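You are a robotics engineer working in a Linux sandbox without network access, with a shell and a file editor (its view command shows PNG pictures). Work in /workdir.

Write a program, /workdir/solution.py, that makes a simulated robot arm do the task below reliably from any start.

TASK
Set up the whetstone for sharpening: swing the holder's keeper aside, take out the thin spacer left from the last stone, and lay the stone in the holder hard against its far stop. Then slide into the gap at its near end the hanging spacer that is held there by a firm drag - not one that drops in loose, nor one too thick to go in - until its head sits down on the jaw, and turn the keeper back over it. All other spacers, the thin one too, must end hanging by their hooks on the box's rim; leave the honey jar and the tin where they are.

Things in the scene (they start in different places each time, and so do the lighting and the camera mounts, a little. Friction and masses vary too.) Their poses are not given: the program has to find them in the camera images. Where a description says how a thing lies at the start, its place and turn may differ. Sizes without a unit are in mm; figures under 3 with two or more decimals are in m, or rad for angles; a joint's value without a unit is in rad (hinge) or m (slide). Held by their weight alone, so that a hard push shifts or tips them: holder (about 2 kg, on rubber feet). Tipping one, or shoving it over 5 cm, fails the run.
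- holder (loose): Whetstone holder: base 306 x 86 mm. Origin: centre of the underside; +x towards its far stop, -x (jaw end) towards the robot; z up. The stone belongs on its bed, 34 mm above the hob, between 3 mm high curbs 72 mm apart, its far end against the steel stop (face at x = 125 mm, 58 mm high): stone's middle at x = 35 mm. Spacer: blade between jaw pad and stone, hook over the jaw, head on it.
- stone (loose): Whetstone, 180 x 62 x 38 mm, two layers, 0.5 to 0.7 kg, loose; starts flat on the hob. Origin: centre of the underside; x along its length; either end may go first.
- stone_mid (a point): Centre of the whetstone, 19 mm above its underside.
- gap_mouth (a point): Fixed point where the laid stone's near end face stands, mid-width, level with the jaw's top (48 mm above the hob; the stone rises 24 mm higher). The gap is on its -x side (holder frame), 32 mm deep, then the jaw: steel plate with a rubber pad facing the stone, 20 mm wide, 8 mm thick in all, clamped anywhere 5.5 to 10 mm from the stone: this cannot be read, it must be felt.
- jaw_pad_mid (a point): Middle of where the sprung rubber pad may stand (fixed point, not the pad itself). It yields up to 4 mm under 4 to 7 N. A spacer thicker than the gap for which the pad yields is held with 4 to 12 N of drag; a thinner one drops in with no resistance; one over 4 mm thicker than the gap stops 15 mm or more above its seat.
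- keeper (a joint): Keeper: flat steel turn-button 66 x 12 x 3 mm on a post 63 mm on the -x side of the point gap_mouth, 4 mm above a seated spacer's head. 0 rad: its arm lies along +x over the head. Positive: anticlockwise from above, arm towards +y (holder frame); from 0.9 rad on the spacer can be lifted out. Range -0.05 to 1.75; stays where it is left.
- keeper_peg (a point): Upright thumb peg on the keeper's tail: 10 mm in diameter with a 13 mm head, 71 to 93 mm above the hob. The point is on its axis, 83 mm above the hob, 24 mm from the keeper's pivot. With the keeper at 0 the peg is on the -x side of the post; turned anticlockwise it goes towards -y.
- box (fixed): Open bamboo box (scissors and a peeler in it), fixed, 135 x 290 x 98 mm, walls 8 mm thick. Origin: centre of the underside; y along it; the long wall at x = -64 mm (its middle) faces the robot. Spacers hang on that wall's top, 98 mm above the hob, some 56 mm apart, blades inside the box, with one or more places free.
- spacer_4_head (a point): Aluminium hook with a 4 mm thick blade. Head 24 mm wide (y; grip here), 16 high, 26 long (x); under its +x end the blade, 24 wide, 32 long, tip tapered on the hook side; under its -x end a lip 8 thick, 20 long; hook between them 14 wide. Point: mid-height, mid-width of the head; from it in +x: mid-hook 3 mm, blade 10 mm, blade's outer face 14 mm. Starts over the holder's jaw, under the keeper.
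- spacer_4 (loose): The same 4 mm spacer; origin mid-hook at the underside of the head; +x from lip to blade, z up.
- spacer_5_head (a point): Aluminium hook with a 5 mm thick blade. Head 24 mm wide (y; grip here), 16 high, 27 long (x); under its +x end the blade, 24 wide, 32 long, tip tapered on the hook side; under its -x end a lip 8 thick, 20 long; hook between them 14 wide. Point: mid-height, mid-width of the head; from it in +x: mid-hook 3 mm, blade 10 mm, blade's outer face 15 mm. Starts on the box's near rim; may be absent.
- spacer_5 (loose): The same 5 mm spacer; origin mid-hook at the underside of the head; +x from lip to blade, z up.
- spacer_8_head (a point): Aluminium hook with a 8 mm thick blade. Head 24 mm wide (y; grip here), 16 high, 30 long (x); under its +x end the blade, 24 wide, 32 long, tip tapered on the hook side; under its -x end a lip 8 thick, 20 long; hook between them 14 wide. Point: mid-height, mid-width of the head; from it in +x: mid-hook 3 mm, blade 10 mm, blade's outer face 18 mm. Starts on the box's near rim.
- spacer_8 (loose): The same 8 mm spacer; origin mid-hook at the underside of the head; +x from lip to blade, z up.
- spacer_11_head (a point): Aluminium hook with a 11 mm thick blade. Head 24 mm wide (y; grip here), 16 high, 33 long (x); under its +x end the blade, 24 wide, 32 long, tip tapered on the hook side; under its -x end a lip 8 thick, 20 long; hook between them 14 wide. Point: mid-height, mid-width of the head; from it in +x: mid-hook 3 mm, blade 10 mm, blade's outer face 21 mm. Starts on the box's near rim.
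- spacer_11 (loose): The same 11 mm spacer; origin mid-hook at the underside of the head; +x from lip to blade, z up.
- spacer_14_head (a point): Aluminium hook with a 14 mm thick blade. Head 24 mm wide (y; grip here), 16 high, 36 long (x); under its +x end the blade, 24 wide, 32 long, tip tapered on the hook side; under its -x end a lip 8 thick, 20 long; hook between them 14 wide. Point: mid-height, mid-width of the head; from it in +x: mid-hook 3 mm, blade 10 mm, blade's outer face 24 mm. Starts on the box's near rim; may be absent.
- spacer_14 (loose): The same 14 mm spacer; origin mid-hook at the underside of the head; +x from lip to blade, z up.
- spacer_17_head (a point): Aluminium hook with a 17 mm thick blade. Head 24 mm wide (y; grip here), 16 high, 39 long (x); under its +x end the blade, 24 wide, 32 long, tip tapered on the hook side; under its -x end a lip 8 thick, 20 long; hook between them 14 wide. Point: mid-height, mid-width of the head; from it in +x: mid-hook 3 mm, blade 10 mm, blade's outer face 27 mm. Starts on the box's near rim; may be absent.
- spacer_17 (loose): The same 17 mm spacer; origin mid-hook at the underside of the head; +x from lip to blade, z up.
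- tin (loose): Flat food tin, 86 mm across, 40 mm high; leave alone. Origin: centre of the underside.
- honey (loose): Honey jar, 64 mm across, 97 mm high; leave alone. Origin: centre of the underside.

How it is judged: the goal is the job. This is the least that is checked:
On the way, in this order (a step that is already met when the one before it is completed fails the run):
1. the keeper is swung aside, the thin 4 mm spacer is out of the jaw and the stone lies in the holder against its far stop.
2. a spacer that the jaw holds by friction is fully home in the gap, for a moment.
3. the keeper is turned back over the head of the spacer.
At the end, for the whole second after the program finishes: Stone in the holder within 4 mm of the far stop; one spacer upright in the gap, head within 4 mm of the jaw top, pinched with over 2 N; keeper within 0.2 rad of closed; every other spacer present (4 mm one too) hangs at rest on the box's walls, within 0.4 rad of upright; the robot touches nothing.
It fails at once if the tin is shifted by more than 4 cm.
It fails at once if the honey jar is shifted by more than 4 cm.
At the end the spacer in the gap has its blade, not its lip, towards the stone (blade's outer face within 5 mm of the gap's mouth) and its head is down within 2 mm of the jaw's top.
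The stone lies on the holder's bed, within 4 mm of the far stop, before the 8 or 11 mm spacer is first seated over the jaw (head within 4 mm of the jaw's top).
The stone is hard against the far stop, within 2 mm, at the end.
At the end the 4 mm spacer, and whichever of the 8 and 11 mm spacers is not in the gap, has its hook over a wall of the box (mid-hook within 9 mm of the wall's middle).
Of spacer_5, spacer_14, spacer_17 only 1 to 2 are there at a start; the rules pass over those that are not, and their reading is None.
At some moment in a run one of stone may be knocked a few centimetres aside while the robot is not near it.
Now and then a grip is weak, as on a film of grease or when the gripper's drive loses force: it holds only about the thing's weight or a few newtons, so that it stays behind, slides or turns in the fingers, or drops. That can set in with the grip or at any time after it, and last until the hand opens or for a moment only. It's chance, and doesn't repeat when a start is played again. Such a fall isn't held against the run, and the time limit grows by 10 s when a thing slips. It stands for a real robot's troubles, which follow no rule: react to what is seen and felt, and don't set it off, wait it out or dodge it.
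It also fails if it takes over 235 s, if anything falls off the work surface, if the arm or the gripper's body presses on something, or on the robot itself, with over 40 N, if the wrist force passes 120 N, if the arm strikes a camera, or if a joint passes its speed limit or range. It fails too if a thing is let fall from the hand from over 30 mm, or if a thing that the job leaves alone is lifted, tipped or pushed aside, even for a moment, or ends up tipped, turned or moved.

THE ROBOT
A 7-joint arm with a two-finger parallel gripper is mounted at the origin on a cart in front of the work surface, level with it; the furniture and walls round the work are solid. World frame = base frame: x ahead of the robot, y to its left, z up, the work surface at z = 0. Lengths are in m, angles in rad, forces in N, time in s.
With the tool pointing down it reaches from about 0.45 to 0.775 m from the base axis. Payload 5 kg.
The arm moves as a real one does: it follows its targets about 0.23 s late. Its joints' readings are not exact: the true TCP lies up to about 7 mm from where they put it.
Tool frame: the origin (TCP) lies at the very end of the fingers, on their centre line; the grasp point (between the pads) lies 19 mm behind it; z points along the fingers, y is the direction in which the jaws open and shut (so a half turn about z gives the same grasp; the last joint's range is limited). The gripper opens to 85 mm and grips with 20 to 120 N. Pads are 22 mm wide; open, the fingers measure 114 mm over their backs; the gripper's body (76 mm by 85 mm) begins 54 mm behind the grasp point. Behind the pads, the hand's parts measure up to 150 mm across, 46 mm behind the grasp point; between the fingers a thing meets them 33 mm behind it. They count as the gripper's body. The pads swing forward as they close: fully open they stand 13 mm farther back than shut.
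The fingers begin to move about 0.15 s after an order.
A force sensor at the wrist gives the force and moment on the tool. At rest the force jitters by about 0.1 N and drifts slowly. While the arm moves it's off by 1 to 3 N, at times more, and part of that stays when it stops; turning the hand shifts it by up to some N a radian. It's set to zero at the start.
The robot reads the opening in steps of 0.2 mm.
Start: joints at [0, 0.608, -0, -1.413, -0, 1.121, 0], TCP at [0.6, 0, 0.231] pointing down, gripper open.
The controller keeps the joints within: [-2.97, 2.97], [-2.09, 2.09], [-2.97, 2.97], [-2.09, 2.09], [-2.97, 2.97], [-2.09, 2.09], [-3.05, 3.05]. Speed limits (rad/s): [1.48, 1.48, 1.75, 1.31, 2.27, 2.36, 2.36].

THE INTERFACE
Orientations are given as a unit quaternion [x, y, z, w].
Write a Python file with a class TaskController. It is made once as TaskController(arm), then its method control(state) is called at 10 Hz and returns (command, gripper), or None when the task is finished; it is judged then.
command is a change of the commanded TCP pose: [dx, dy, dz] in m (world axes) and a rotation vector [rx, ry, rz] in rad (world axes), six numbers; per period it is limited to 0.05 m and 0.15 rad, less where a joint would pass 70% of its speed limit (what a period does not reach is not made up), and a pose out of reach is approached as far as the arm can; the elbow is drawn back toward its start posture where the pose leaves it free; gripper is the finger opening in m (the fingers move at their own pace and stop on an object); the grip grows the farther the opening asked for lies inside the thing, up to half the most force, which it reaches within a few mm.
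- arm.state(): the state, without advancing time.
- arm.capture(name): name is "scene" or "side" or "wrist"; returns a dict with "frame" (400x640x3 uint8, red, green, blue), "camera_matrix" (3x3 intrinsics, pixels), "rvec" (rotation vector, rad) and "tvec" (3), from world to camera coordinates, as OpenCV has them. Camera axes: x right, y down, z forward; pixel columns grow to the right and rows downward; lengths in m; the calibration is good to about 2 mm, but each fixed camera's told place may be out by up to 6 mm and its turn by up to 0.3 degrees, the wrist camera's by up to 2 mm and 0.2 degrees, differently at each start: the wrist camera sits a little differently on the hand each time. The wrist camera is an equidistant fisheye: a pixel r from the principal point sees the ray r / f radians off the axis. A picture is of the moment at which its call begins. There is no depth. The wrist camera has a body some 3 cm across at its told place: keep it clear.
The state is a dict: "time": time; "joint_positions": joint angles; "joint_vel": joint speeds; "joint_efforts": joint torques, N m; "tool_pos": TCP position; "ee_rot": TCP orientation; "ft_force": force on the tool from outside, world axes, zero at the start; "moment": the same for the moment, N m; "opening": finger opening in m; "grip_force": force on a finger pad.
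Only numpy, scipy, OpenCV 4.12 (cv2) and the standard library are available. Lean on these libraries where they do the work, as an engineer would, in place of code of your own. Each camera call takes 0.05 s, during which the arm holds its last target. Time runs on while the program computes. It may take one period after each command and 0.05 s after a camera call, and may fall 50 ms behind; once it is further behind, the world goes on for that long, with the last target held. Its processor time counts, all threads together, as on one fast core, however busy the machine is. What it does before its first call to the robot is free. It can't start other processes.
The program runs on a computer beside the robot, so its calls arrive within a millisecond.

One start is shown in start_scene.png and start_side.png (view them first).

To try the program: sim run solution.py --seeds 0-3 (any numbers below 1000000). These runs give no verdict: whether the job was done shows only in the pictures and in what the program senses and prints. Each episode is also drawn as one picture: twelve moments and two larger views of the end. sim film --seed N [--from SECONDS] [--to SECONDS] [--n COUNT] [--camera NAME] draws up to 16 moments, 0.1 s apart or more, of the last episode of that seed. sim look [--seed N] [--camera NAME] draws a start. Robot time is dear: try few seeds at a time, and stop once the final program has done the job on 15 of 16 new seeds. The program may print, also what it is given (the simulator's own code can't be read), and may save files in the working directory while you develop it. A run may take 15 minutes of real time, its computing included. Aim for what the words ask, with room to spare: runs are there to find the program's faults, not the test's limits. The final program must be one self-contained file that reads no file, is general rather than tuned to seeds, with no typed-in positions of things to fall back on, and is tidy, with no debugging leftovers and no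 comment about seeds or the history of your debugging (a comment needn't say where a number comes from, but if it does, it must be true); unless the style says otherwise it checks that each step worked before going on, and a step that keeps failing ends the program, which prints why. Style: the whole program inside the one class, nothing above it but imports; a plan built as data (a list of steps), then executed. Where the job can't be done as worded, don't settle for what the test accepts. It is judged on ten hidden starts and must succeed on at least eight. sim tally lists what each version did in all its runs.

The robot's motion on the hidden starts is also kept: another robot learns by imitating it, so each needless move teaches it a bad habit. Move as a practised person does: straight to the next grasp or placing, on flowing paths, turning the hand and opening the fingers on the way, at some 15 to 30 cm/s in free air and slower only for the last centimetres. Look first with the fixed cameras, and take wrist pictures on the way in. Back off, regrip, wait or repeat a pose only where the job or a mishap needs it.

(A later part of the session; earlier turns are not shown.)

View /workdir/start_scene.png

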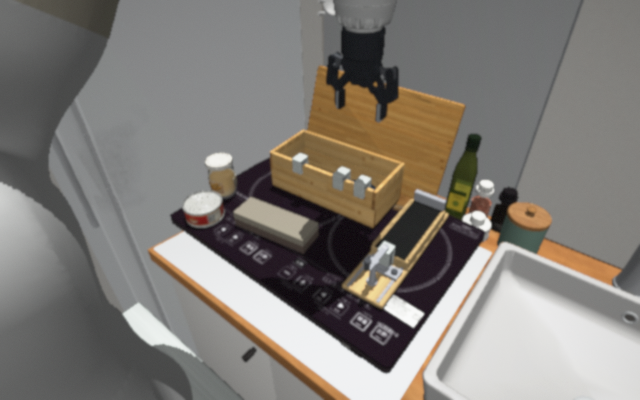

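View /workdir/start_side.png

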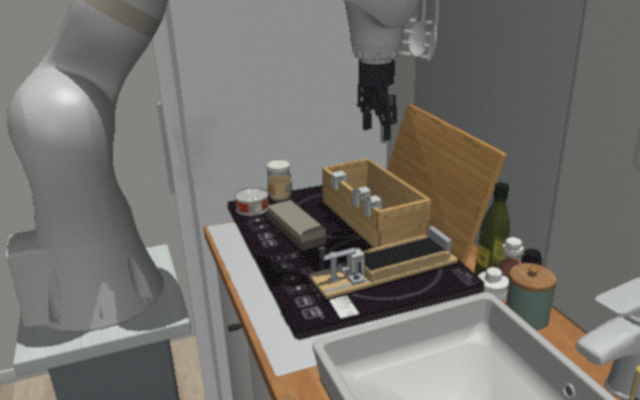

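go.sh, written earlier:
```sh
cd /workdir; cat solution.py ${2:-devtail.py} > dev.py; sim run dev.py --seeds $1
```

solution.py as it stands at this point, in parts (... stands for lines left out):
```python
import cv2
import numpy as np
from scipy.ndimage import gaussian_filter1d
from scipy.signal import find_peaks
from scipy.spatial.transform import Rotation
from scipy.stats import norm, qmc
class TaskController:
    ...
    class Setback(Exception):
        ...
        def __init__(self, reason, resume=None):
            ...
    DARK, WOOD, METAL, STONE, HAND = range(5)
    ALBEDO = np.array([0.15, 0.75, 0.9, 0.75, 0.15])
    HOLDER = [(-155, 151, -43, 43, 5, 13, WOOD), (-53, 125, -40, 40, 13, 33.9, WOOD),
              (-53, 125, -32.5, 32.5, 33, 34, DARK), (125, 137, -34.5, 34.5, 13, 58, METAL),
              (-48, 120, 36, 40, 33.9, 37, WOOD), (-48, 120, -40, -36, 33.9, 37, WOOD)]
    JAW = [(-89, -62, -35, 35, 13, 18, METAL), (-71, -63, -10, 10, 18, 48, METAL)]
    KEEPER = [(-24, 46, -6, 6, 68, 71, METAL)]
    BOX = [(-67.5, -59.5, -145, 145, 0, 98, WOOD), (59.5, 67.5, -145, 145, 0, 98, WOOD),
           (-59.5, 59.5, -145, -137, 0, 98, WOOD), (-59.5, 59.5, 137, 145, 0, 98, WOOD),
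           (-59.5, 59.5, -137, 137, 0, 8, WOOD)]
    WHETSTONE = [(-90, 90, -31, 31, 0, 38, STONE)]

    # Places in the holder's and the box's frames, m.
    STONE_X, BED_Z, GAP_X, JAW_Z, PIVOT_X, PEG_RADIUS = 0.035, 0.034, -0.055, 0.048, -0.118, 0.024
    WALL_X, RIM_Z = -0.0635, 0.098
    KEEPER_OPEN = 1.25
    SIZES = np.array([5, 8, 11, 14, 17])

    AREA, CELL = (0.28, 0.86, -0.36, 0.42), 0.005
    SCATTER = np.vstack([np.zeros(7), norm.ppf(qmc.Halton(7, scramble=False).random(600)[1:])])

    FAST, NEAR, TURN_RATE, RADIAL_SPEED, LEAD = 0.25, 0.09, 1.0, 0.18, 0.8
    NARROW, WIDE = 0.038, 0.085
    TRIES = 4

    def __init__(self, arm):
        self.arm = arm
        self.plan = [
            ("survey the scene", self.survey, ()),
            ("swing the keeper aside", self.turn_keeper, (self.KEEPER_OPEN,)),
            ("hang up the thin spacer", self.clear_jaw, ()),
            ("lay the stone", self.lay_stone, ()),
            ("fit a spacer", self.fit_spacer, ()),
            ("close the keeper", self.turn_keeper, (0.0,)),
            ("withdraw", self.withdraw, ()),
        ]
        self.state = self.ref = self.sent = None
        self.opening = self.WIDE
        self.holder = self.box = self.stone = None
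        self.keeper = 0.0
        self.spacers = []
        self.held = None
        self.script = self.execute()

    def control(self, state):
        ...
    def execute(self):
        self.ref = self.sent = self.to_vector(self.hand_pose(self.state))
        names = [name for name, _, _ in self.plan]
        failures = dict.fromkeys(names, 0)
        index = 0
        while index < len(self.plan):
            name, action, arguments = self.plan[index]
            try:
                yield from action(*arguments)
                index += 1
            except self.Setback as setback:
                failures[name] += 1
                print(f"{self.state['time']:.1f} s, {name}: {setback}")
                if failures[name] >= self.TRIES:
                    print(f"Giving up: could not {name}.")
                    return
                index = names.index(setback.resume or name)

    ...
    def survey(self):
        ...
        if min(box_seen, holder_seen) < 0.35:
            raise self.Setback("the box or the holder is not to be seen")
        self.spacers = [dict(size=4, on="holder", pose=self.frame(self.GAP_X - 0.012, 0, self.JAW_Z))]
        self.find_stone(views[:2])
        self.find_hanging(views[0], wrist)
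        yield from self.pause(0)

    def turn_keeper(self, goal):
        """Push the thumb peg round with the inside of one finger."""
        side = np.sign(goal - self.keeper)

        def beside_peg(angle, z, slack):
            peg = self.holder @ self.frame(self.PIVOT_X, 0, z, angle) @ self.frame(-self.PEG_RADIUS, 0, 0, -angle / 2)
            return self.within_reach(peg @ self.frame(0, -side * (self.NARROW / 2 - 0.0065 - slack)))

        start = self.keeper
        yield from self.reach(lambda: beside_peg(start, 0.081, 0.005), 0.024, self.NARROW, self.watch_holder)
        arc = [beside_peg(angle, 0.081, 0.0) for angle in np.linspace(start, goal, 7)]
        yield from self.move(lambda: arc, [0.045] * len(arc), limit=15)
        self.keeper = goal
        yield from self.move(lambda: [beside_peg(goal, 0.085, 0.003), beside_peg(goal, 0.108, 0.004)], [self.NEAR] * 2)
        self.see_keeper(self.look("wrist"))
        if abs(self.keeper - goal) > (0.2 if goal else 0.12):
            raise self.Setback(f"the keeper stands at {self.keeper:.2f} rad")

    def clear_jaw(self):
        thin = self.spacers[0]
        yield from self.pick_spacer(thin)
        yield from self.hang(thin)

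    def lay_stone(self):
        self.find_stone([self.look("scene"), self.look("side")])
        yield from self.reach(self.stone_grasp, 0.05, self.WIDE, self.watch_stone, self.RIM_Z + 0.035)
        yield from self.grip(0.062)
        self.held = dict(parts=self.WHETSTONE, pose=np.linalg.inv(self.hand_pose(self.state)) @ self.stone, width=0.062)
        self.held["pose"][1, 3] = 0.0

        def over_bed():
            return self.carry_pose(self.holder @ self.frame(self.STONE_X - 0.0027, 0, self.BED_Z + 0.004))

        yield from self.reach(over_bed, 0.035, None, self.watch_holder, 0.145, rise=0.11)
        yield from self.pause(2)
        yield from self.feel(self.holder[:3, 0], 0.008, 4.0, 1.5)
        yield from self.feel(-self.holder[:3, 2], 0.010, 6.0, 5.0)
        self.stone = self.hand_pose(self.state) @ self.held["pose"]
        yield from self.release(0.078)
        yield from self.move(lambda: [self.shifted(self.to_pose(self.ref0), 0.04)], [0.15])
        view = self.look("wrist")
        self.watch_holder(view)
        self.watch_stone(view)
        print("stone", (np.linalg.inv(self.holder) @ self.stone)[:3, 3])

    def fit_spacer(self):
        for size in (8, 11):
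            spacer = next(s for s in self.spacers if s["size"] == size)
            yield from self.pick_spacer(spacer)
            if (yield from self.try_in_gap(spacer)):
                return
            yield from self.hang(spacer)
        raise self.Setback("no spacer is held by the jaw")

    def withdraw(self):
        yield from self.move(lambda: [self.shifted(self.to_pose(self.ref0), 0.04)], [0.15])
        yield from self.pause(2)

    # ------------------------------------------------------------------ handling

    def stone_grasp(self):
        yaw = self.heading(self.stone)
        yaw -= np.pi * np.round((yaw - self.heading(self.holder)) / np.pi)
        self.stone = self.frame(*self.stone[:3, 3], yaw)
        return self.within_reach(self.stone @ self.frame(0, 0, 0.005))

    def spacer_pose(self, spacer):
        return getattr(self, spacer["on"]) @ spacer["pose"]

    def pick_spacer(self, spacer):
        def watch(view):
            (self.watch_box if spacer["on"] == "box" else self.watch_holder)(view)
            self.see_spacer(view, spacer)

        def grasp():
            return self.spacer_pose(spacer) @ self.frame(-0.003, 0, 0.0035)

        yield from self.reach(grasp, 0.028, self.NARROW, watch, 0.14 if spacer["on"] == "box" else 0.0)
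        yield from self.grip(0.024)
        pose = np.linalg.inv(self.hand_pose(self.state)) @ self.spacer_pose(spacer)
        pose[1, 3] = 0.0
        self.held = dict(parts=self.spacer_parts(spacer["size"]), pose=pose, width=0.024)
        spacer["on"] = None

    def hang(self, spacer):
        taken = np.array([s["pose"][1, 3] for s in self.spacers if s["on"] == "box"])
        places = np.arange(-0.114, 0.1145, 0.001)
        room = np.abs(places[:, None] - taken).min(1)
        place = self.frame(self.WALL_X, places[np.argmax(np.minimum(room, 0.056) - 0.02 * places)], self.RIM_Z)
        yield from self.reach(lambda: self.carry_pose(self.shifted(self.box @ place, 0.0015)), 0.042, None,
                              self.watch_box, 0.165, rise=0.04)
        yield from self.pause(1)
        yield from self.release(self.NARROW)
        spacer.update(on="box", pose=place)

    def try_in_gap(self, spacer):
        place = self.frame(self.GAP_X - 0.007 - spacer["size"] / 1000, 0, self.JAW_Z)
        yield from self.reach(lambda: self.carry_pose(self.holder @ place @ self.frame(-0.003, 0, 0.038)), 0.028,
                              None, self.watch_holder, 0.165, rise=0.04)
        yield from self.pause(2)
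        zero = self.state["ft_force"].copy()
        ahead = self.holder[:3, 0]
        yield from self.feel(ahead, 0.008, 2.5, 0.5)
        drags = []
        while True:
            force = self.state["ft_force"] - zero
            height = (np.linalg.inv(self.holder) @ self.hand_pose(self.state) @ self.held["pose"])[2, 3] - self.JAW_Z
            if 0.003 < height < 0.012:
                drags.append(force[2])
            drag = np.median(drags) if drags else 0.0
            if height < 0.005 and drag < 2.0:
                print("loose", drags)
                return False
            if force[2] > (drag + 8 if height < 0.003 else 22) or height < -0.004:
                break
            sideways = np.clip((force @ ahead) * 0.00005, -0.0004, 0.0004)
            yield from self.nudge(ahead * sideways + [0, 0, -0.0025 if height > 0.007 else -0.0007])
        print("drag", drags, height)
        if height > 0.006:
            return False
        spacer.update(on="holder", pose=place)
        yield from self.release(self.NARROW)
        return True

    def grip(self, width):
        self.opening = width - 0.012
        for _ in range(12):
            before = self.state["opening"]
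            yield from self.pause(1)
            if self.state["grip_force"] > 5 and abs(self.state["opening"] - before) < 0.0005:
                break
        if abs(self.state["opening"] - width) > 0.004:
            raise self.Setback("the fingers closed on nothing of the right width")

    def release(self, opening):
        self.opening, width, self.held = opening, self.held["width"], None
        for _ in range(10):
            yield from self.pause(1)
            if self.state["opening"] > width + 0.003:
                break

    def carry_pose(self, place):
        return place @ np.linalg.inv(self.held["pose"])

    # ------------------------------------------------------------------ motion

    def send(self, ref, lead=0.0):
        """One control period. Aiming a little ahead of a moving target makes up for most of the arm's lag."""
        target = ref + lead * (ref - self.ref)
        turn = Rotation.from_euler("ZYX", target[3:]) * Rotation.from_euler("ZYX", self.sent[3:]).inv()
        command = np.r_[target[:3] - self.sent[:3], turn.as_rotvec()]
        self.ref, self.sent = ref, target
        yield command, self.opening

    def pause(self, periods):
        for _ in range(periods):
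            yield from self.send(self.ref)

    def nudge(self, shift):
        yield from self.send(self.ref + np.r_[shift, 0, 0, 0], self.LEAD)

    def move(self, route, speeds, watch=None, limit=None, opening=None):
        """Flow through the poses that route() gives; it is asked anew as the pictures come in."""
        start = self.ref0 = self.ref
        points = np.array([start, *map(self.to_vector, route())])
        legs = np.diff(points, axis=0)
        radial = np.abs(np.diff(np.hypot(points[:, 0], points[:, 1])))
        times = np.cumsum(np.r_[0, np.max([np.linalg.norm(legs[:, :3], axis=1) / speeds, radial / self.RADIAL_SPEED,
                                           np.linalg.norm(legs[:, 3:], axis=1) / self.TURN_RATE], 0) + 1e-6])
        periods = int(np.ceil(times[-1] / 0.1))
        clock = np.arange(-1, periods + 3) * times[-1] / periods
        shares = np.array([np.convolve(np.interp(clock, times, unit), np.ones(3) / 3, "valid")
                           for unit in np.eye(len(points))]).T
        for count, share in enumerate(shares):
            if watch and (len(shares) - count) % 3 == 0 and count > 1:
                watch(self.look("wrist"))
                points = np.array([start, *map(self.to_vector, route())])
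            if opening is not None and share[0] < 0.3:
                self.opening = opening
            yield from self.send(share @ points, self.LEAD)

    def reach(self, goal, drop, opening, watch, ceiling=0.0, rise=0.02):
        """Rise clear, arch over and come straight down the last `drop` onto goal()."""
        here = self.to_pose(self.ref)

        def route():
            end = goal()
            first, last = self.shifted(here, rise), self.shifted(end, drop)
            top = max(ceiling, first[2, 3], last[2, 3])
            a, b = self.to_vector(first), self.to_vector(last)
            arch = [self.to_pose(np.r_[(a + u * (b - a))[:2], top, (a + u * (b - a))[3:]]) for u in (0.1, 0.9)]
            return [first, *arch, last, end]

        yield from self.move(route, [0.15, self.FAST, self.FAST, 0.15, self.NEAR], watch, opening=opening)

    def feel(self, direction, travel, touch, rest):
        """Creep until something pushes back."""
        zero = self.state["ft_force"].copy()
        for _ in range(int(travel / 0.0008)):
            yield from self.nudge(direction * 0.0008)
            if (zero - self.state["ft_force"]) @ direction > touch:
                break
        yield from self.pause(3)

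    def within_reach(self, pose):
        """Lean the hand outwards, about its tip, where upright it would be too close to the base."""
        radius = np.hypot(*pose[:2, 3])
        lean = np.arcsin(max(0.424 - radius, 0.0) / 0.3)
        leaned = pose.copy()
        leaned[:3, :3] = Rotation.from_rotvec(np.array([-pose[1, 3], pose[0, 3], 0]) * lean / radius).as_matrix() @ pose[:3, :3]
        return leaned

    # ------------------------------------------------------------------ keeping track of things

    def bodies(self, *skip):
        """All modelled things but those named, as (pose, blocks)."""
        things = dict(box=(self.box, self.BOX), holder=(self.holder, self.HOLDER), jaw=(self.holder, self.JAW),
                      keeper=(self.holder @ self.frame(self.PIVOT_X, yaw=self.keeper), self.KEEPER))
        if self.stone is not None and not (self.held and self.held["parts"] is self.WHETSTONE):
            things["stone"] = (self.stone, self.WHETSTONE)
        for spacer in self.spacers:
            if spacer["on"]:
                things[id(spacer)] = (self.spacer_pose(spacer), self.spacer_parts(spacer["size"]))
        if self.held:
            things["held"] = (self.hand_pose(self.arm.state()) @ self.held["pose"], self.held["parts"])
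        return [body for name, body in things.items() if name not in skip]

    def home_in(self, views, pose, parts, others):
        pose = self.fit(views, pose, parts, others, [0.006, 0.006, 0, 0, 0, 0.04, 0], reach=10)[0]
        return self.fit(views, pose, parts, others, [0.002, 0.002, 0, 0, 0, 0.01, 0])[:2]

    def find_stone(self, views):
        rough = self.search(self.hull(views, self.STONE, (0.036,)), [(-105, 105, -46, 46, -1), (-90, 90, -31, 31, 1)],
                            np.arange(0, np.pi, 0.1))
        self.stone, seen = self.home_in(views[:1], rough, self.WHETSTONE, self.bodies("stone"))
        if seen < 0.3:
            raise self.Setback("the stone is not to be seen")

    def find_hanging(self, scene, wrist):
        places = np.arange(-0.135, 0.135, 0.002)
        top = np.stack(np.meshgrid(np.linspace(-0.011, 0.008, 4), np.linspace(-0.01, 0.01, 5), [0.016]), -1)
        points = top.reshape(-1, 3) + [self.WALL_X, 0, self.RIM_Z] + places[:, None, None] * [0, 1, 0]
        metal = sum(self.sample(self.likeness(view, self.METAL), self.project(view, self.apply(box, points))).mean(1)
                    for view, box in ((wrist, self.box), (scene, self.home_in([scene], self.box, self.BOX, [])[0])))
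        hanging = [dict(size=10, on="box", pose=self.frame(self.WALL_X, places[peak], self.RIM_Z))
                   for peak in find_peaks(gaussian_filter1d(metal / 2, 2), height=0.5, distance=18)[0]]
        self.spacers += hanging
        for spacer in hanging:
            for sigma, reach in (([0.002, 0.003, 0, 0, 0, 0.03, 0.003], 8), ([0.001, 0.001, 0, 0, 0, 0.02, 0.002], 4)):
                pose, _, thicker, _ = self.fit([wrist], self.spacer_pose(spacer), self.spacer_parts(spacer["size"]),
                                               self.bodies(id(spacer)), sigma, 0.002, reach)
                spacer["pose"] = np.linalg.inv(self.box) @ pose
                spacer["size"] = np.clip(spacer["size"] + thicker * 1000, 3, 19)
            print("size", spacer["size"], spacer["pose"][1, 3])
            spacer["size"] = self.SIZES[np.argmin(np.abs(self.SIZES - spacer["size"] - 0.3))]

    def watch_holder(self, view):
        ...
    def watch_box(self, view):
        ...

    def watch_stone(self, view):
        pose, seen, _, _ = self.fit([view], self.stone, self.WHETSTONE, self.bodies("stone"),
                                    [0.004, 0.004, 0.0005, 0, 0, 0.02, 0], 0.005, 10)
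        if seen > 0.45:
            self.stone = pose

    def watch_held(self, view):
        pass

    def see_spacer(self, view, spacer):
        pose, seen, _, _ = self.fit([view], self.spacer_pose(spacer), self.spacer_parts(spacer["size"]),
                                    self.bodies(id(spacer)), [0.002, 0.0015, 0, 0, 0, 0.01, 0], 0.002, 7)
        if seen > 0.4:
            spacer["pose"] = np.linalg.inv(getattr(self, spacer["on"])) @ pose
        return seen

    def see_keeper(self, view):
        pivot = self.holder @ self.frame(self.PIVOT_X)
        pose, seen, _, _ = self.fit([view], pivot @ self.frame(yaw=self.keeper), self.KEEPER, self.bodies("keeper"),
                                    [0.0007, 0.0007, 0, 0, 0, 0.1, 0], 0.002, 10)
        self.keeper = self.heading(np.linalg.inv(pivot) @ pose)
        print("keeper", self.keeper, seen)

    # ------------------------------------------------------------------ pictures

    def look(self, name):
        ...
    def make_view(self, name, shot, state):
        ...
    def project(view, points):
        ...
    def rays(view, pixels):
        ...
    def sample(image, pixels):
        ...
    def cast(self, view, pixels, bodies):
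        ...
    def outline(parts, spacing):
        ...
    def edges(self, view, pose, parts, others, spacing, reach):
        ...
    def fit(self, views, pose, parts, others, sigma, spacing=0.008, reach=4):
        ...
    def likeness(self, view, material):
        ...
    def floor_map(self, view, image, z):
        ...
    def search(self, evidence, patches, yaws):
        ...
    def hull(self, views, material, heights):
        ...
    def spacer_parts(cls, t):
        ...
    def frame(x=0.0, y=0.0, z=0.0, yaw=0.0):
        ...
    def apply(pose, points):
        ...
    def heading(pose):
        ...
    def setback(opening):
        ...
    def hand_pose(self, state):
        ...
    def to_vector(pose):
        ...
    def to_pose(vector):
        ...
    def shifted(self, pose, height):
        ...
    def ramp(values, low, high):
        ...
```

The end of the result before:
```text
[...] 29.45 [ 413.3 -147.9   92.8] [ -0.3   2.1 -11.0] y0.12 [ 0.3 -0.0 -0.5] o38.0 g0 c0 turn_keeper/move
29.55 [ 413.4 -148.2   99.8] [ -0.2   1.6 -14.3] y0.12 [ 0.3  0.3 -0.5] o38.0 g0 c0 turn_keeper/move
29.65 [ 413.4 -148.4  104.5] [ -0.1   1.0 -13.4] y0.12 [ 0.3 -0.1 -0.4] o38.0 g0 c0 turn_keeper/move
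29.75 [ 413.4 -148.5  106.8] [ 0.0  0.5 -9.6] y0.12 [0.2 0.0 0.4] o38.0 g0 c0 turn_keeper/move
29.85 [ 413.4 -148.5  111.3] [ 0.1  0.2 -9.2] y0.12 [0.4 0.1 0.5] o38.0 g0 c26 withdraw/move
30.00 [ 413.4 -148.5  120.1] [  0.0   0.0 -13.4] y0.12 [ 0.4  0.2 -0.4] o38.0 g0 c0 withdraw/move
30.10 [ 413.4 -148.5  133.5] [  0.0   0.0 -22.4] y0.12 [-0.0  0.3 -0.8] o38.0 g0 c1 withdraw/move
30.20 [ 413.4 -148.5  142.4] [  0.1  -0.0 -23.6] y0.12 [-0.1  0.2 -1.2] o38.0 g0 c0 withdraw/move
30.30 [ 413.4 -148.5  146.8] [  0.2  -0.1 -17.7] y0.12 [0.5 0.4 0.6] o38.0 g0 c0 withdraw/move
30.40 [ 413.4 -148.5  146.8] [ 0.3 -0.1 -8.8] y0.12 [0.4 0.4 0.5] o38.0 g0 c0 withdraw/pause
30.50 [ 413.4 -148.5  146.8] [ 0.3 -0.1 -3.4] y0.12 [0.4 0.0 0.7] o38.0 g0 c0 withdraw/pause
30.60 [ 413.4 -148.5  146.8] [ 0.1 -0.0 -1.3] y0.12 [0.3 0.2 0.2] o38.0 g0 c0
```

```bash
cd /workdir; cat > w.py <<'E'
import sys,pickle,numpy as np,cv2,importlib
np.set_printoptions(precision=1,suppress=True,linewidth=220)
cv2.setNumThreads(1)
from solution import TaskController as TC
class Arm:
    def state(s): return s.st
def load(k): return pickle.load(open(f'd/r_{k}.pkl','rb'))
def at(s):
    a=Arm();a.st=s['state'];c=TC(a);c.state=a.st
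    import copy
    for k,v in copy.deepcopy(s['mem']).items(): setattr(c,k,v)
    return c,c.make_view(s['name'],s,s['state'])
def pv(c,T): v=c.to_vector(T);return np.r_[v[:3]*1e3,np.degrees(v[3:])]
def crop(s,box=(190,130,510,370),k=2,c=None,v=None,bodies=()):
    x0,y0,x1,y1=box
    im=cv2.resize(s['frame'][y0:y1,x0:x1,::-1],None,fx=k,fy=k,interpolation=cv2.INTER_CUBIC)
    for T,parts in bodies:
        P=c.apply(T,c.outline(parts,.002)[0]);px=c.project(v,P)
        ok=c.cast(v,px,[(T,parts),v['hand']])[0]>np.linalg.norm(P-v['eye'],axis=1)-.0005
        for p in px[ok]: cv2.circle(im,tuple(np.rint(((p-[x0,y0]+.5)*k-.5)*4).astype(int)),2,(0,0,255),-1,shift=2)
    cv2.putText(im,f"{s['state']['time']:.1f}",(3,15),0,.5,(0,255,0));return im
def grid(ims,n,f='a.png'):
    ims=ims+[0*ims[0]]*(-len(ims)%n);cv2.imwrite(f,np.vstack([np.hstack(ims[i:i+n]) for i in range(0,len(ims),n)]))
if __name__=='__main__':
    S=load(sys.argv[1])[0];ims=[]
    W=[s for s in S if s['name']=='wrist']
    for t in sys.argv[2:]:
        s=min(W,key=lambda s:abs(s['state']['time']-float(t)));c,v=at(s)
        ims.append(crop(s,c=c,v=v,bodies=[b for b in c.bodies('box','holder','jaw')]))
    grid(ims,3)
E
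python3 w.py 31471 2.8 4.85 6.35 8 9.4 14.2 16.65 22.3 23.35 27.3 28 29.85
```

View /workdir/a.png

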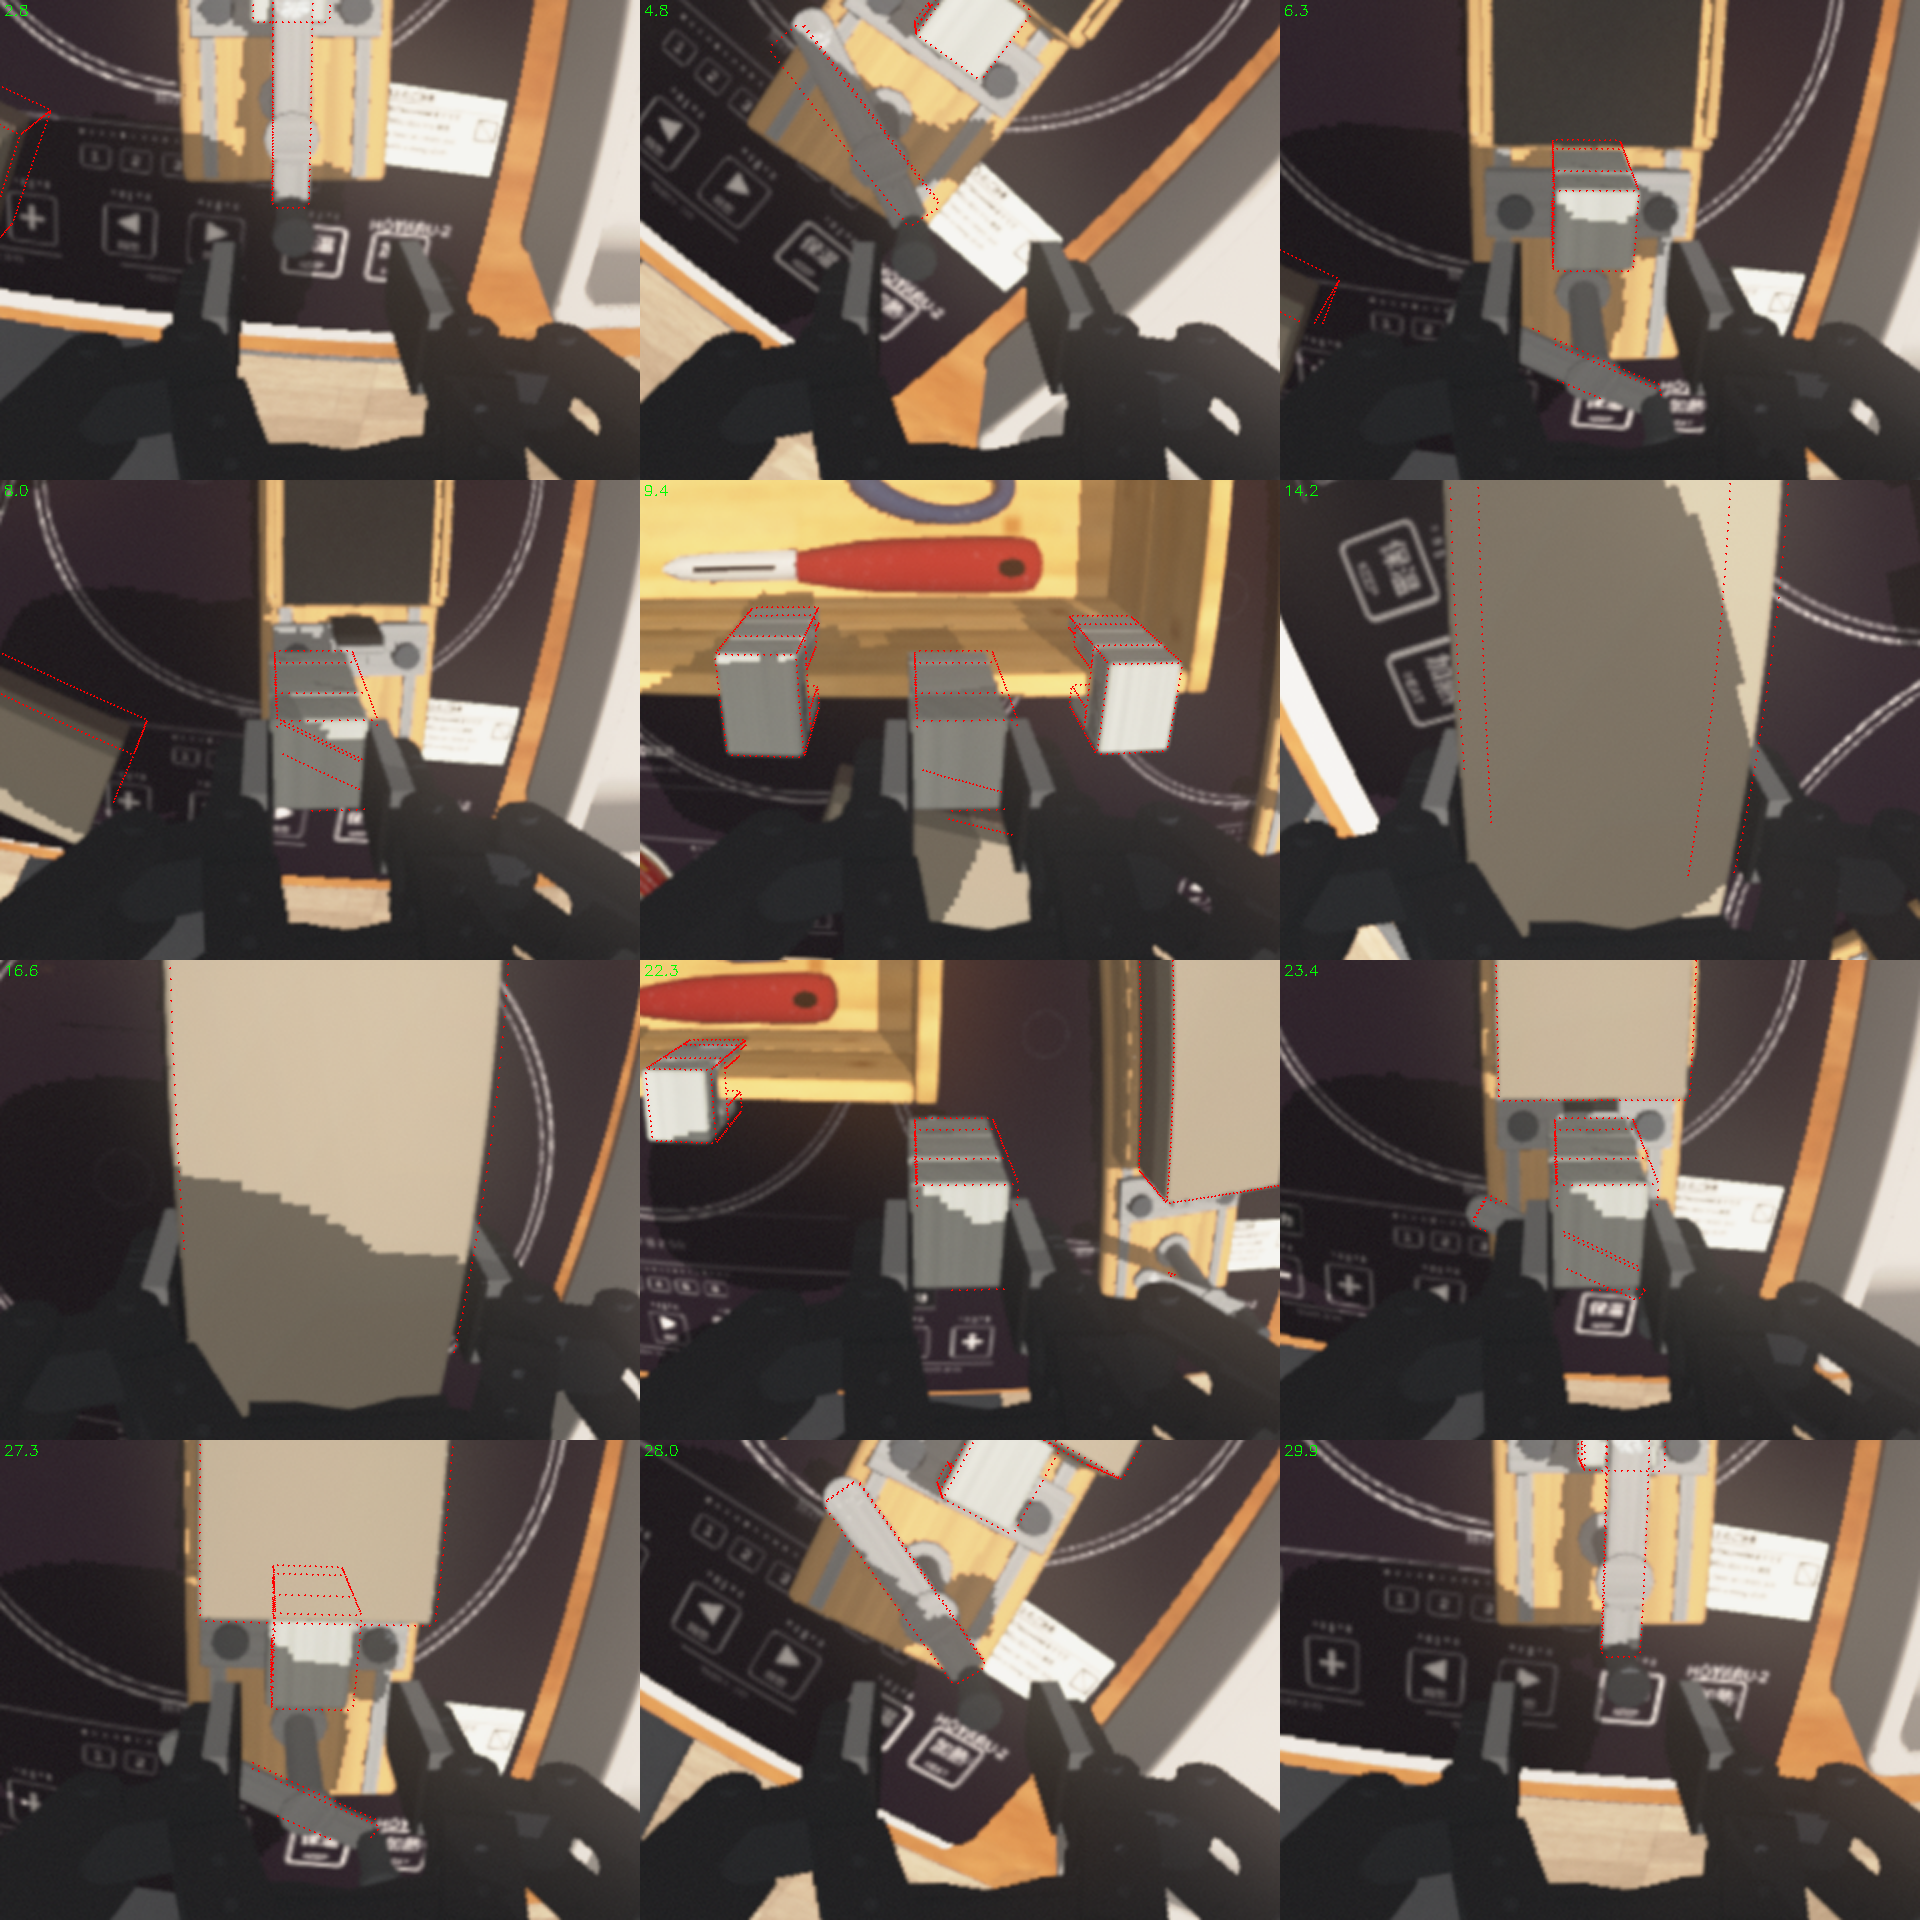

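```bash
cd /workdir; python3 - <<'E'
s=open('solution.py').read()
a=s.index('    def turn_keeper');b=s.index('    def within_reach')
new='''    def turn_keeper(self, goal):
        """Push the thumb peg round with the inside of one finger."""
        side = np.sign(goal - self.keeper)

        def beside_peg(angle, z, slack):
            peg = self.holder @ self.frame(self.PIVOT_X, 0, z, angle) @ self.frame(-self.PEG_RADIUS, 0, 0, -angle / 2)
            offset = -side * (self.NARROW / 2 - 0.0055 - slack) - self.camera_shift
            return self.within_reach(peg @ self.frame(0, offset))

        start = self.keeper
        yield from self.reach(lambda: beside_peg(start, 0.081, 0.006), 0.028, self.watch_holder, opening=self.NARROW)
        yield from self.pause(1)
        yield from self.move([beside_peg(angle, 0.081, 0.0) for angle in np.linspace(start, goal, 7)], 0.04, limit=25)
        yield from self.pause(2)
        self.keeper = goal
        yield from self.move([beside_peg(goal, 0.086, 0.003), beside_peg(goal, 0.106, 0.004)], self.NEAR)
        self.floor = 0.108
        self.see_keeper()
        if self.keeper < 1.0 if goal else abs(self.keeper) > 0.12:
            raise self.Setback(f"the keeper stands at {self.keeper:.2f} rad")

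    def clear_jaw(self):
        thin = self.spacers[0]
        if not self.held:
            yield from self.pick_spacer(thin)
        yield from self.hang(thin)

    def lay_stone(self):
        if not self.held:
            self.find_stone([self.look("scene"), self.look("side")])
            yield from self.reach(self.stone_grasp, 0.06, self.watch_stone, 0.12, self.WIDE)
            yield from self.grip(self.stone, self.WHETSTONE, 0.062, 0.115)

        def over_bed():
            return self.carry_pose(self.holder @ self.frame(self.STONE_X - 0.0027, 0, self.BED_Z + 0.003))

        yield from self.reach(over_bed, 0.035, self.watch_holder, 0.14)
        yield from self.pause(4)
        yield from self.feel(self.holder[:3, 0], 0.008, 2.0)
        yield from self.feel(-self.holder[:3, 2], 0.009, 4.0)
        self.stone = self.hand_pose(self.state) @ self.held["pose"]
        yield from self.release(self.WIDE, 0.085)
        self.check_stone(self.look("wrist"))

    def fit_spacer(self):
        for size in (8, 11):
            spacer = next(s for s in self.spacers if s["size"] == size)
            yield from self.pick_spacer(spacer)
            if (yield from self.try_in_gap(spacer)):
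                return
            yield from self.hang(spacer)
        raise self.Setback("no spacer is held by the jaw")

    def withdraw(self):
        yield from self.move([self.shifted(self.to_pose(self.aim), 0.025)], self.NEAR)
        yield from self.pause(4)

    # ------------------------------------------------------------------ handling

    def stone_grasp(self):
        yaw = self.heading(self.stone)
        yaw -= np.pi * np.round((yaw - self.heading(self.holder)) / np.pi)
        self.stone = self.frame(*self.stone[:3, 3], yaw)
        return self.within_reach(self.stone @ self.frame(0, -self.camera_shift, 0.003))

    def spacer_pose(self, spacer):
        return getattr(self, spacer["on"]) @ spacer["pose"]

    def pick_spacer(self, spacer):
        on_box = spacer["on"] == "box"

        def watch(view):
            (self.watch_box if on_box else self.watch_holder)(view)
            self.see_spacer(view, spacer)

        def grasp():
            return self.spacer_pose(spacer) @ self.frame(-0.003, -self.camera_shift, 0.0035)

        yield from self.reach(grasp, 0.028, watch, 0.135 if on_box else 0.105, self.NARROW)
        pose = self.spacer_pose(spacer)
        yield from self.grip(pose, self.spacer_parts(spacer["size"]), 0.024, pose[2, 3] + 0.045)
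        spacer["on"] = None

    def hang(self, spacer):
        taken = np.array([s["pose"][1, 3] for s in self.spacers if s["on"] == "box"])
        places = np.arange(-0.114, 0.1145, 0.001)
        room = np.abs(places[:, None] - taken).min(1)
        place = self.frame(self.WALL_X + 0.0005, places[np.argmax(np.minimum(room, 0.054) - 0.01 * places)], self.RIM_Z)
        yield from self.reach(lambda: self.carry_pose(self.shifted(self.box @ place, 0.0015)), 0.045,
                              self.watch_box, 0.162)
        yield from self.pause(2)
        spacer.update(on="box", pose=place)
        yield from self.release(self.NARROW, 0.125)
        seen = self.see_spacer(self.look("wrist"), spacer)
        print("hung", seen, self.to_vector(np.linalg.inv(place) @ spacer["pose"]))

    def try_in_gap(self, spacer):
        place = self.frame(self.GAP_X - 0.007 - spacer["size"] / 1000, 0, self.JAW_Z)
        yield from self.reach(lambda: self.carry_pose(self.holder @ place @ self.frame(-0.0025, 0, 0.048)), 0.024,
                              self.watch_holder, 0.162)
        ahead = self.holder[:3, 0]
        free, drags, touched, crept = [], [], False, 0.0
        yield from self.nudge([0, 0, -0.003])
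        while True:
            height = (np.linalg.inv(self.holder) @ self.hand_pose(self.state) @ self.held["pose"])[2, 3] - self.JAW_Z
            if height > 0.052 or len(free) < 3:
                free.append(self.state["ft_force"])
            force = self.state["ft_force"] - np.mean(free[-3:], 0)
            if 0.0025 < height < 0.009:
                drags.append(force[2])
            drag = np.median(drags) if drags else 0.0
            if height < 0.005 and drag < 2.0:
                print("loose", drags)
                self.floor = self.state["tool_pos"][2] + 0.055
                return False
            if force[2] > (drag + 6 if height < 0.0035 else 22) or height < -0.005:
                break
            if touched:
                sideways = np.clip(force @ ahead * 0.00003, -0.0004, 0.0004)
            elif force @ ahead < -1.2 or crept > 0.0055:
                touched, sideways = True, 0.0
                print("touch", crept, height)
                self.yield_along(ahead)
            else:
                sideways = 0.0007
                crept += sideways
            fall = 0.0005 if not touched and height < 0.04 else np.clip((height - 0.003) / 4, 0.0006, 0.003)
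            yield from self.nudge(ahead * sideways - [0, 0, fall])
        self.yield_along(np.array([0, 0, 1.0]), -0.0002)
        print("drag", drags, height)
        if height > 0.006:
            self.floor = self.state["tool_pos"][2] + 0.045
            return False
        spacer.update(on="holder", pose=place)
        yield from self.release(self.NARROW, 0.09)
        seen = self.see_spacer(self.look("wrist"), spacer)
        print("seated", seen, self.to_vector(np.linalg.inv(place) @ spacer["pose"]))
        return True

    def grip(self, pose, parts, width, floor):
        """Close on a thing that stands at `pose`; it is clear of its surroundings with the TCP at `floor`."""
        yield from self.pause(2)
        self.opening = width - 0.012
        for _ in range(12):
            yield from self.pause(1)
            if self.state["grip_force"] > 20:
                break
        self.floor = floor
        if abs(self.state["opening"] - width) > 0.004:
            raise self.Setback("the fingers closed on nothing of the right width")
        in_hand = np.linalg.inv(self.hand_pose(self.state)) @ pose
        in_hand[1, 3] = self.camera_shift
        self.held = dict(parts=parts, pose=in_hand, width=width)

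    def release(self, opening, floor):
        self.opening, self.floor, width, self.held = opening, floor, self.held["width"], None
        for _ in range(10):
            yield from self.pause(1)
            if self.state["opening"] > width + 0.002:
                break
        yield from self.move([self.shifted(self.to_pose(self.aim), 0.02)], 0.12)

    def carry_pose(self, place):
        return place @ np.linalg.inv(self.held["pose"])

    # ------------------------------------------------------------------ motion

    def send(self, aim):
        """One control period. Averaging the last aims blends the moves into each other, and leading the
        result a little makes up for part of the arm's lag."""
        self.aim = aim
        self.trail = np.vstack([self.trail[1:], aim])
        target = self.trail[1:].mean(0) + self.LEAD * (self.trail[-1] - self.trail[0]) / 3
        turn = Rotation.from_euler("ZYX", target[3:]) * Rotation.from_euler("ZYX", self.sent[3:]).inv()
        command = np.r_[target[:3] - self.sent[:3], turn.as_rotvec()]
        self.sent = target
        yield command, self.opening
        if self.held and abs(self.state["opening"] - self.held["width"]) > 0.006:
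            print("LOST")
            for i in range(10):
                yield np.zeros(6), self.opening
            yield None

    def pause(self, periods):
        for _ in range(periods):
            yield from self.send(self.aim)

    def nudge(self, shift):
        yield from self.send(self.aim + np.r_[shift, 0, 0, 0])

    def yield_along(self, direction, press=0.0):
        """Take the target back, along one direction, to where the hand really is."""
        direction = np.r_[direction, 0, 0, 0]
        here = np.r_[self.state["tool_pos"], 0, 0, 0]
        self.trail = self.trail + np.outer((here - self.trail) @ direction + press, direction)
        self.aim = self.trail[-1]

    def move(self, poses, speeds, limit=None, steer=None):
        """Flow through the poses. steer(share done), if given, may return a correction to the path."""
        points = np.array([self.aim, *map(self.to_vector, poses)])
        legs = np.diff(points, axis=0)
        radial = np.abs(np.diff(np.hypot(points[:, 0], points[:, 1])))
        times = np.cumsum(np.r_[0, np.max([np.linalg.norm(legs[:, :3], axis=1) / speeds, radial / self.RADIAL_SPEED,
                                           np.linalg.norm(legs[:, 3:], axis=1) / self.TURN_RATE], 0) + 1e-6])
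        periods = int(np.ceil(times[-1] / 0.1))
        for count in range(1, periods + 1):
            now = times[-1] * count / periods
            aim = np.array([np.interp(now, times, axis) for axis in points.T])
            if steer:
                aim += steer(periods - count, np.interp(now, times, np.arange(len(times))))
            if limit and count > 4 and np.linalg.norm(self.state["ft_force"]) > limit:
                for direction in np.eye(3):
                    self.yield_along(direction)
                raise self.Setback("the hand ran into something")
            yield from self.send(aim)

    def reach(self, goal, drop, watch, ceiling=0.0, opening=None):
        """Rise clear, arch over and come straight down the last `drop` onto goal(), which is
        kept up to date by showing wrist pictures to watch() on the way."""
        end = self.to_vector(goal())
        first, last = self.aim.copy(), end.copy()
        first[2], last[2] = max(first[2], self.floor), last[2] + drop
        arch = first + np.outer([0.08, 0.92], last - first)
        if np.linalg.norm((last - first)[:2]) > 0.03:
            arch[:, 2] = np.maximum(arch[:, 2], ceiling)
        correction = np.zeros(6)

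        def steer(left, leg):
            if opening and leg > 1.5:
                self.opening = opening
            if left % 3 == 0 and leg > 1:
                watch(self.look("wrist"))
                correction[:] = self.to_vector(goal()) - end
            return correction * np.clip(leg - 2, 0, 1)

        self.floor = 0.0
        yield from self.move([self.to_pose(v) for v in (first, *arch, last, end)],
                             np.array([0.16, 0.2, self.FAST, 0.16, self.NEAR]), 18, steer)

    def feel(self, direction, travel, force):
        """Creep until something pushes back, and stay there lightly."""
        zero = self.state["ft_force"]
        for _ in range(int(travel / 0.0007)):
            yield from self.nudge(direction * 0.0007)
            if (zero - self.state["ft_force"]) @ direction > force:
                self.yield_along(direction)
                yield from self.pause(1)
                return True
        return False

'''
s=s[:a]+new+s[b:]
s=s.replace("""        self.ref = self.sent = self.to_vector(self.hand_pose(self.state))
""","""        self.aim = self.sent = self.to_vector(self.hand_pose(self.state))
        self.trail = np.tile(self.aim, (4, 1))
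""").replace("self.state = self.ref = self.sent = None","self.state = self.aim = self.trail = self.sent = None\n        self.floor = self.camera_shift = 0.0")
s=s.replace("NARROW, WIDE = 0.038, 0.085","NARROW, WIDE = 0.038, 0.076").replace("self.opening = self.WIDE\n","self.opening = 0.085\n").replace("KEEPER_OPEN = 1.25","KEEPER_OPEN = 1.3")
a=s.index('    def watch_held');b=s.index('    def see_spacer')
s=s[:a]+'''    def watch_held(self, view):
        if not self.held:
            return
        hand = view["hand"][0]
        pose, seen, _, _ = self.fit([view], hand @ self.held["pose"], self.held["parts"], self.bodies("held"),
                                    [0.0005, 0.001, 0.002, 0, 0.04, 0.01, 0], self.held["width"] / 12, 8)
        self.P.append((self.state["time"], ("held", round(seen, 2), self.to_vector(np.linalg.inv(hand @ self.held["pose"]) @ pose) * 1000)))

    def check_stone(self, view):
        self.watch_holder(view)
        self.watch_stone(view)
        print("stone", self.to_vector(np.linalg.inv(self.holder) @ self.stone))

'''+s[b:]
s=s.replace('''    def see_keeper(self, view):
''','''    def see_keeper(self):
        view = self.look("wrist")
''')
open('solution.py','w').write(s)
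d=open('devtail.py').read().replace("ref=s.ref","ref=s.aim").replace("'held')","'held','camera_shift')").replace("        s.L=[];","        np.set_printoptions(precision=4,suppress=True,legacy='1.25')\n        s.L=[];")
open('devtail.py','w').write(d)
E
time sh go.sh 2-9
```

```text
seed 2: ran (30.57 s, 0.17 s of it while the program computed)
  peaks (forces smoothed over 0.04 s; joint_speed as a share of its limit): {'wrist_N': 39.63, 'joint_speed': 0.4}
  printed:
    size 13.48911918264922 -0.1122263891279226
    size 16.710523970804168 -0.05654330483086055
    size 7.428770868894924 0.05572460517481795
    size 10.462770594393369 0.10943350481599756
    keeper 1.22794615860062 0.547945205479452
    hung 0.9332273779448514 [-0.0011  0.0003 -0.      0.0042  0.      0.    ]
    stone [ 0.035  -0.0004  0.0334  0.0032  0.0005  0.0001]
    touch 0.0056 0.03034766639742109
    drag [4.7895060393001785, 4.733346651052154, 4.7674394625238685] -0.0011475428348770578
    seated 0.74 [-0.001   0.0002 -0.      0.0026 -0.     -0.    ]
    keeper 0.01258233768276442 0.486669559526563
    saved 31670
seed 3: ran (39.93 s, 0.18 s of it while the program computed)
  peaks (forces smoothed over 0.04 s; joint_speed as a share of its limit): {'wrist_N': 70.69, 'joint_speed': 0.48}
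  printed:
    size 10.685586364061338 -0.001530719978275502
    size 4.493991319298628 0.05585565404904744
    size 7.623840076122697 0.11141624730940566
    keeper 1.2587064973821054 0.5369994878302348
    hung 0.8064516129032258 [ 0.0002  0.0006 -0.      0.0013  0.     -0.    ]
    stone [ 0.0349 -0.0002  0.0335  0.0017  0.0004 -0.0001]
    touch 0.0056 0.030343171301084507
    loose [0.3157739770960548, 0.4562017353154765, 0.3962784793330736]
    hung 0.88064992414202 [ 0.0002  0.0005 -0.      0.0035  0.      0.    ]
    touch 0.0056 0.030351428933985083
    drag [8.273021455623855, 7.501175940540668, 7.146167695845294, 56.036269630514155] 0.0025519167911559337
    seated 0.6909090909090909 [ 0.002   0.0004 -0.      0.0015  0.     -0.    ]
    keeper -0.024727445403515933 0.46073435541979946
    saved 31541
seed 4: ran (14.62 s, 0.17 s of it while the program computed)
  peaks (forces smoothed over 0.04 s; joint_speed as a share of its limit): {'wrist_N': 69.49, 'joint_speed': 0.42}
  printed:
    size 6.986289413756154 -0.09385883102499742
    size 10.32220965594166 0.005955729583765487
    size 15.257233272886483 0.06047605945042289
    keeper 1.2620886247645018 0.5295217405793252
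    hung 0.9354838709677419 [-0.0004  0.0006 -0.      0.0052  0.      0.    ]
    12.9 s, lay the stone: the fingers closed on nothing of the right width
    12.9 s, lay the stone: the stone is not to be seen
    12.9 s, lay the stone: the stone is not to be seen
    12.9 s, lay the stone: the stone is not to be seen
    Giving up: could not lay the stone.
    saved 31419
seed 5: ran (30.81 s, 0.11 s of it while the program computed)
  peaks (forces smoothed over 0.04 s; joint_speed as a share of its limit): {'wrist_N': 33.68, 'joint_speed': 0.45}
  printed:
    size 13.476393842859485 -0.10863712062437614
    size 7.295968146224968 -0.05462186445499055
    size 10.015800243331947 0.002670967404239749
    keeper 1.3226417234926777 0.5222812958659491
    hung 0.9809592813940092 [-0.0001  0.0001 -0.      0.0011  0.     -0.    ]
    stone [0.0348 0.0009 0.0337 0.0016 0.0007 0.0002]
    touch 0.0056 0.030344319985966997
    drag [6.375499683751646, 6.24189071743604, 6.442201958692589] 0.00013508956284150053
    seated 0.8163265306122449 [ 0.0018 -0.0002 -0.      0.003  -0.     -0.    ]
    keeper -0.04459279427283565 0.540594069684138
    saved 30273
seed 6: ran (41.18 s, 0.12 s of it while the program computed)
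  peaks (forces smoothed over 0.04 s; joint_speed as a share of its limit): {'wrist_N': 33.45, 'joint_speed': 0.42}
  printed:
    size 14.198556414148158 -0.10952925117766972
    size 13.883302148841725 -0.0022255972532718715
    size 10.783417170104565 0.05352196204850321
    size 7.8446086750544834 0.11353132943717717
    keeper 1.2771812447317454 0.5319494557240704
    hung 0.8584905660377359 [-0.0006  0.0001 -0.      0.0005  0.     -0.    ]
    stone [ 0.0352 -0.0002  0.0335 -0.0013  0.0007  0.0002]
    touch 0.0056 0.030346238016299362
    loose [0.3092857461447664, 0.45453160552503724, 0.1753195974300199]
    hung 1.0 [ 0.     -0.0001 -0.      0.0055  0.      0.    ]
    touch 0.0056 0.03031159684125928
    drag [6.450057908018504, 6.180965975431819, 6.005371942642655] -0.0005255156321423843
    seated 0.7272727272727273 [ 0.0014 -0.0002 -0.      0.0025 -0.     -0.    ]
    keeper -0.0013204660882384716 0.44642857142857145
    saved 30374
seed 7: stopped at 12.00 s: the force at the wrist passed 120 N (12.0 s, 0.29 s of it while the program computed)
  peaks (forces smoothed over 0.04 s; joint_speed as a share of its limit): {'wrist_N': 134.28, 'joint_speed': 0.4}
  printed:
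    size 11.805579669478258 -0.11178233297986942
    size 7.45143335976551 -0.05482473896180161
    size 10.585394537257523 0.0010520227324638393
    keeper 1.2290540350844226 0.5111224926614482
    hung 0.9124223339942193 [-0.0004  0.0011 -0.      0.0032  0.      0.    ]
    11.9 s, lay the stone: the hand ran into something
seed 8: ran (29.82 s, 0.17 s of it while the program computed)
  peaks (forces smoothed over 0.04 s; joint_speed as a share of its limit): {'wrist_N': 34.18, 'joint_speed': 0.4}
  printed:
    size 7.947866086388808 -0.10933217281804906
    size 17.294600839583737 -0.055154352397896636
    size 10.80320567789043 -0.0008367387984631602
    keeper 1.2145678744498352 0.5326498669887475
    hung 0.9984665268577189 [-0.0005  0.0013 -0.     -0.0009  0.     -0.    ]
    stone [0.0346 0.0006 0.0329 0.0028 0.0005 0.0002]
    touch 0.0049 0.03190730021386773
    drag [5.949967918687521, 6.057290674761622] -0.000394168645999296
    seated 0.7617358327259476 [ 0.0009  0.0011 -0.      0.0002 -0.      0.    ]
    keeper -0.02979909323007214 0.5393730376014987
    saved 31397
seed 9: ran (30.62 s, 0.28 s of it while the program computed)
  peaks (forces smoothed over 0.04 s; joint_speed as a share of its limit): {'wrist_N': 27.28, 'joint_speed': 0.44}
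  printed:
    size 10.587824467913721 -0.10806435907876524
    size 7.607565879086868 -0.057513142604634
    size 4.722817331297557 0.003814455774722794
    keeper 1.28606672724325 0.5235158543297457
    hung 0.9835133928571429 [-0.0005 -0.0003 -0.     -0.0013 -0.     -0.    ]
    stone [ 0.0349 -0.      0.0335 -0.0018  0.0007  0.0003]
    touch 0.0056 0.030338587109273146
    drag [6.155374776428597, 5.6664017707104, 5.968930593122935] -0.0012580343680475212
    seated 0.82 [ 0.0012 -0.0004 -0.     -0.0007  0.     -0.    ]
    keeper -0.0005319730363593231 0.5591918087675644
    saved 29813
seed 2 drawn, picture: /workdir/pics/film_18_2.png
seed 3 drawn, picture: /workdir/pics/film_18_3.png
seed 4 drawn, picture: /workdir/pics/film_18_4.png
seed 5 drawn, picture: /workdir/pics/film_18_5.png
seed 6 drawn, picture: /workdir/pics/film_18_6.png
seed 7 drawn, picture: /workdir/pics/film_18_7.png
seed 8 drawn, picture: /workdir/pics/film_18_8.png
seed 9 drawn, picture: /workdir/pics/film_18_9.png
8 run

real	7m13.620s
user	0m0.077s
sys	0m0.028s
```

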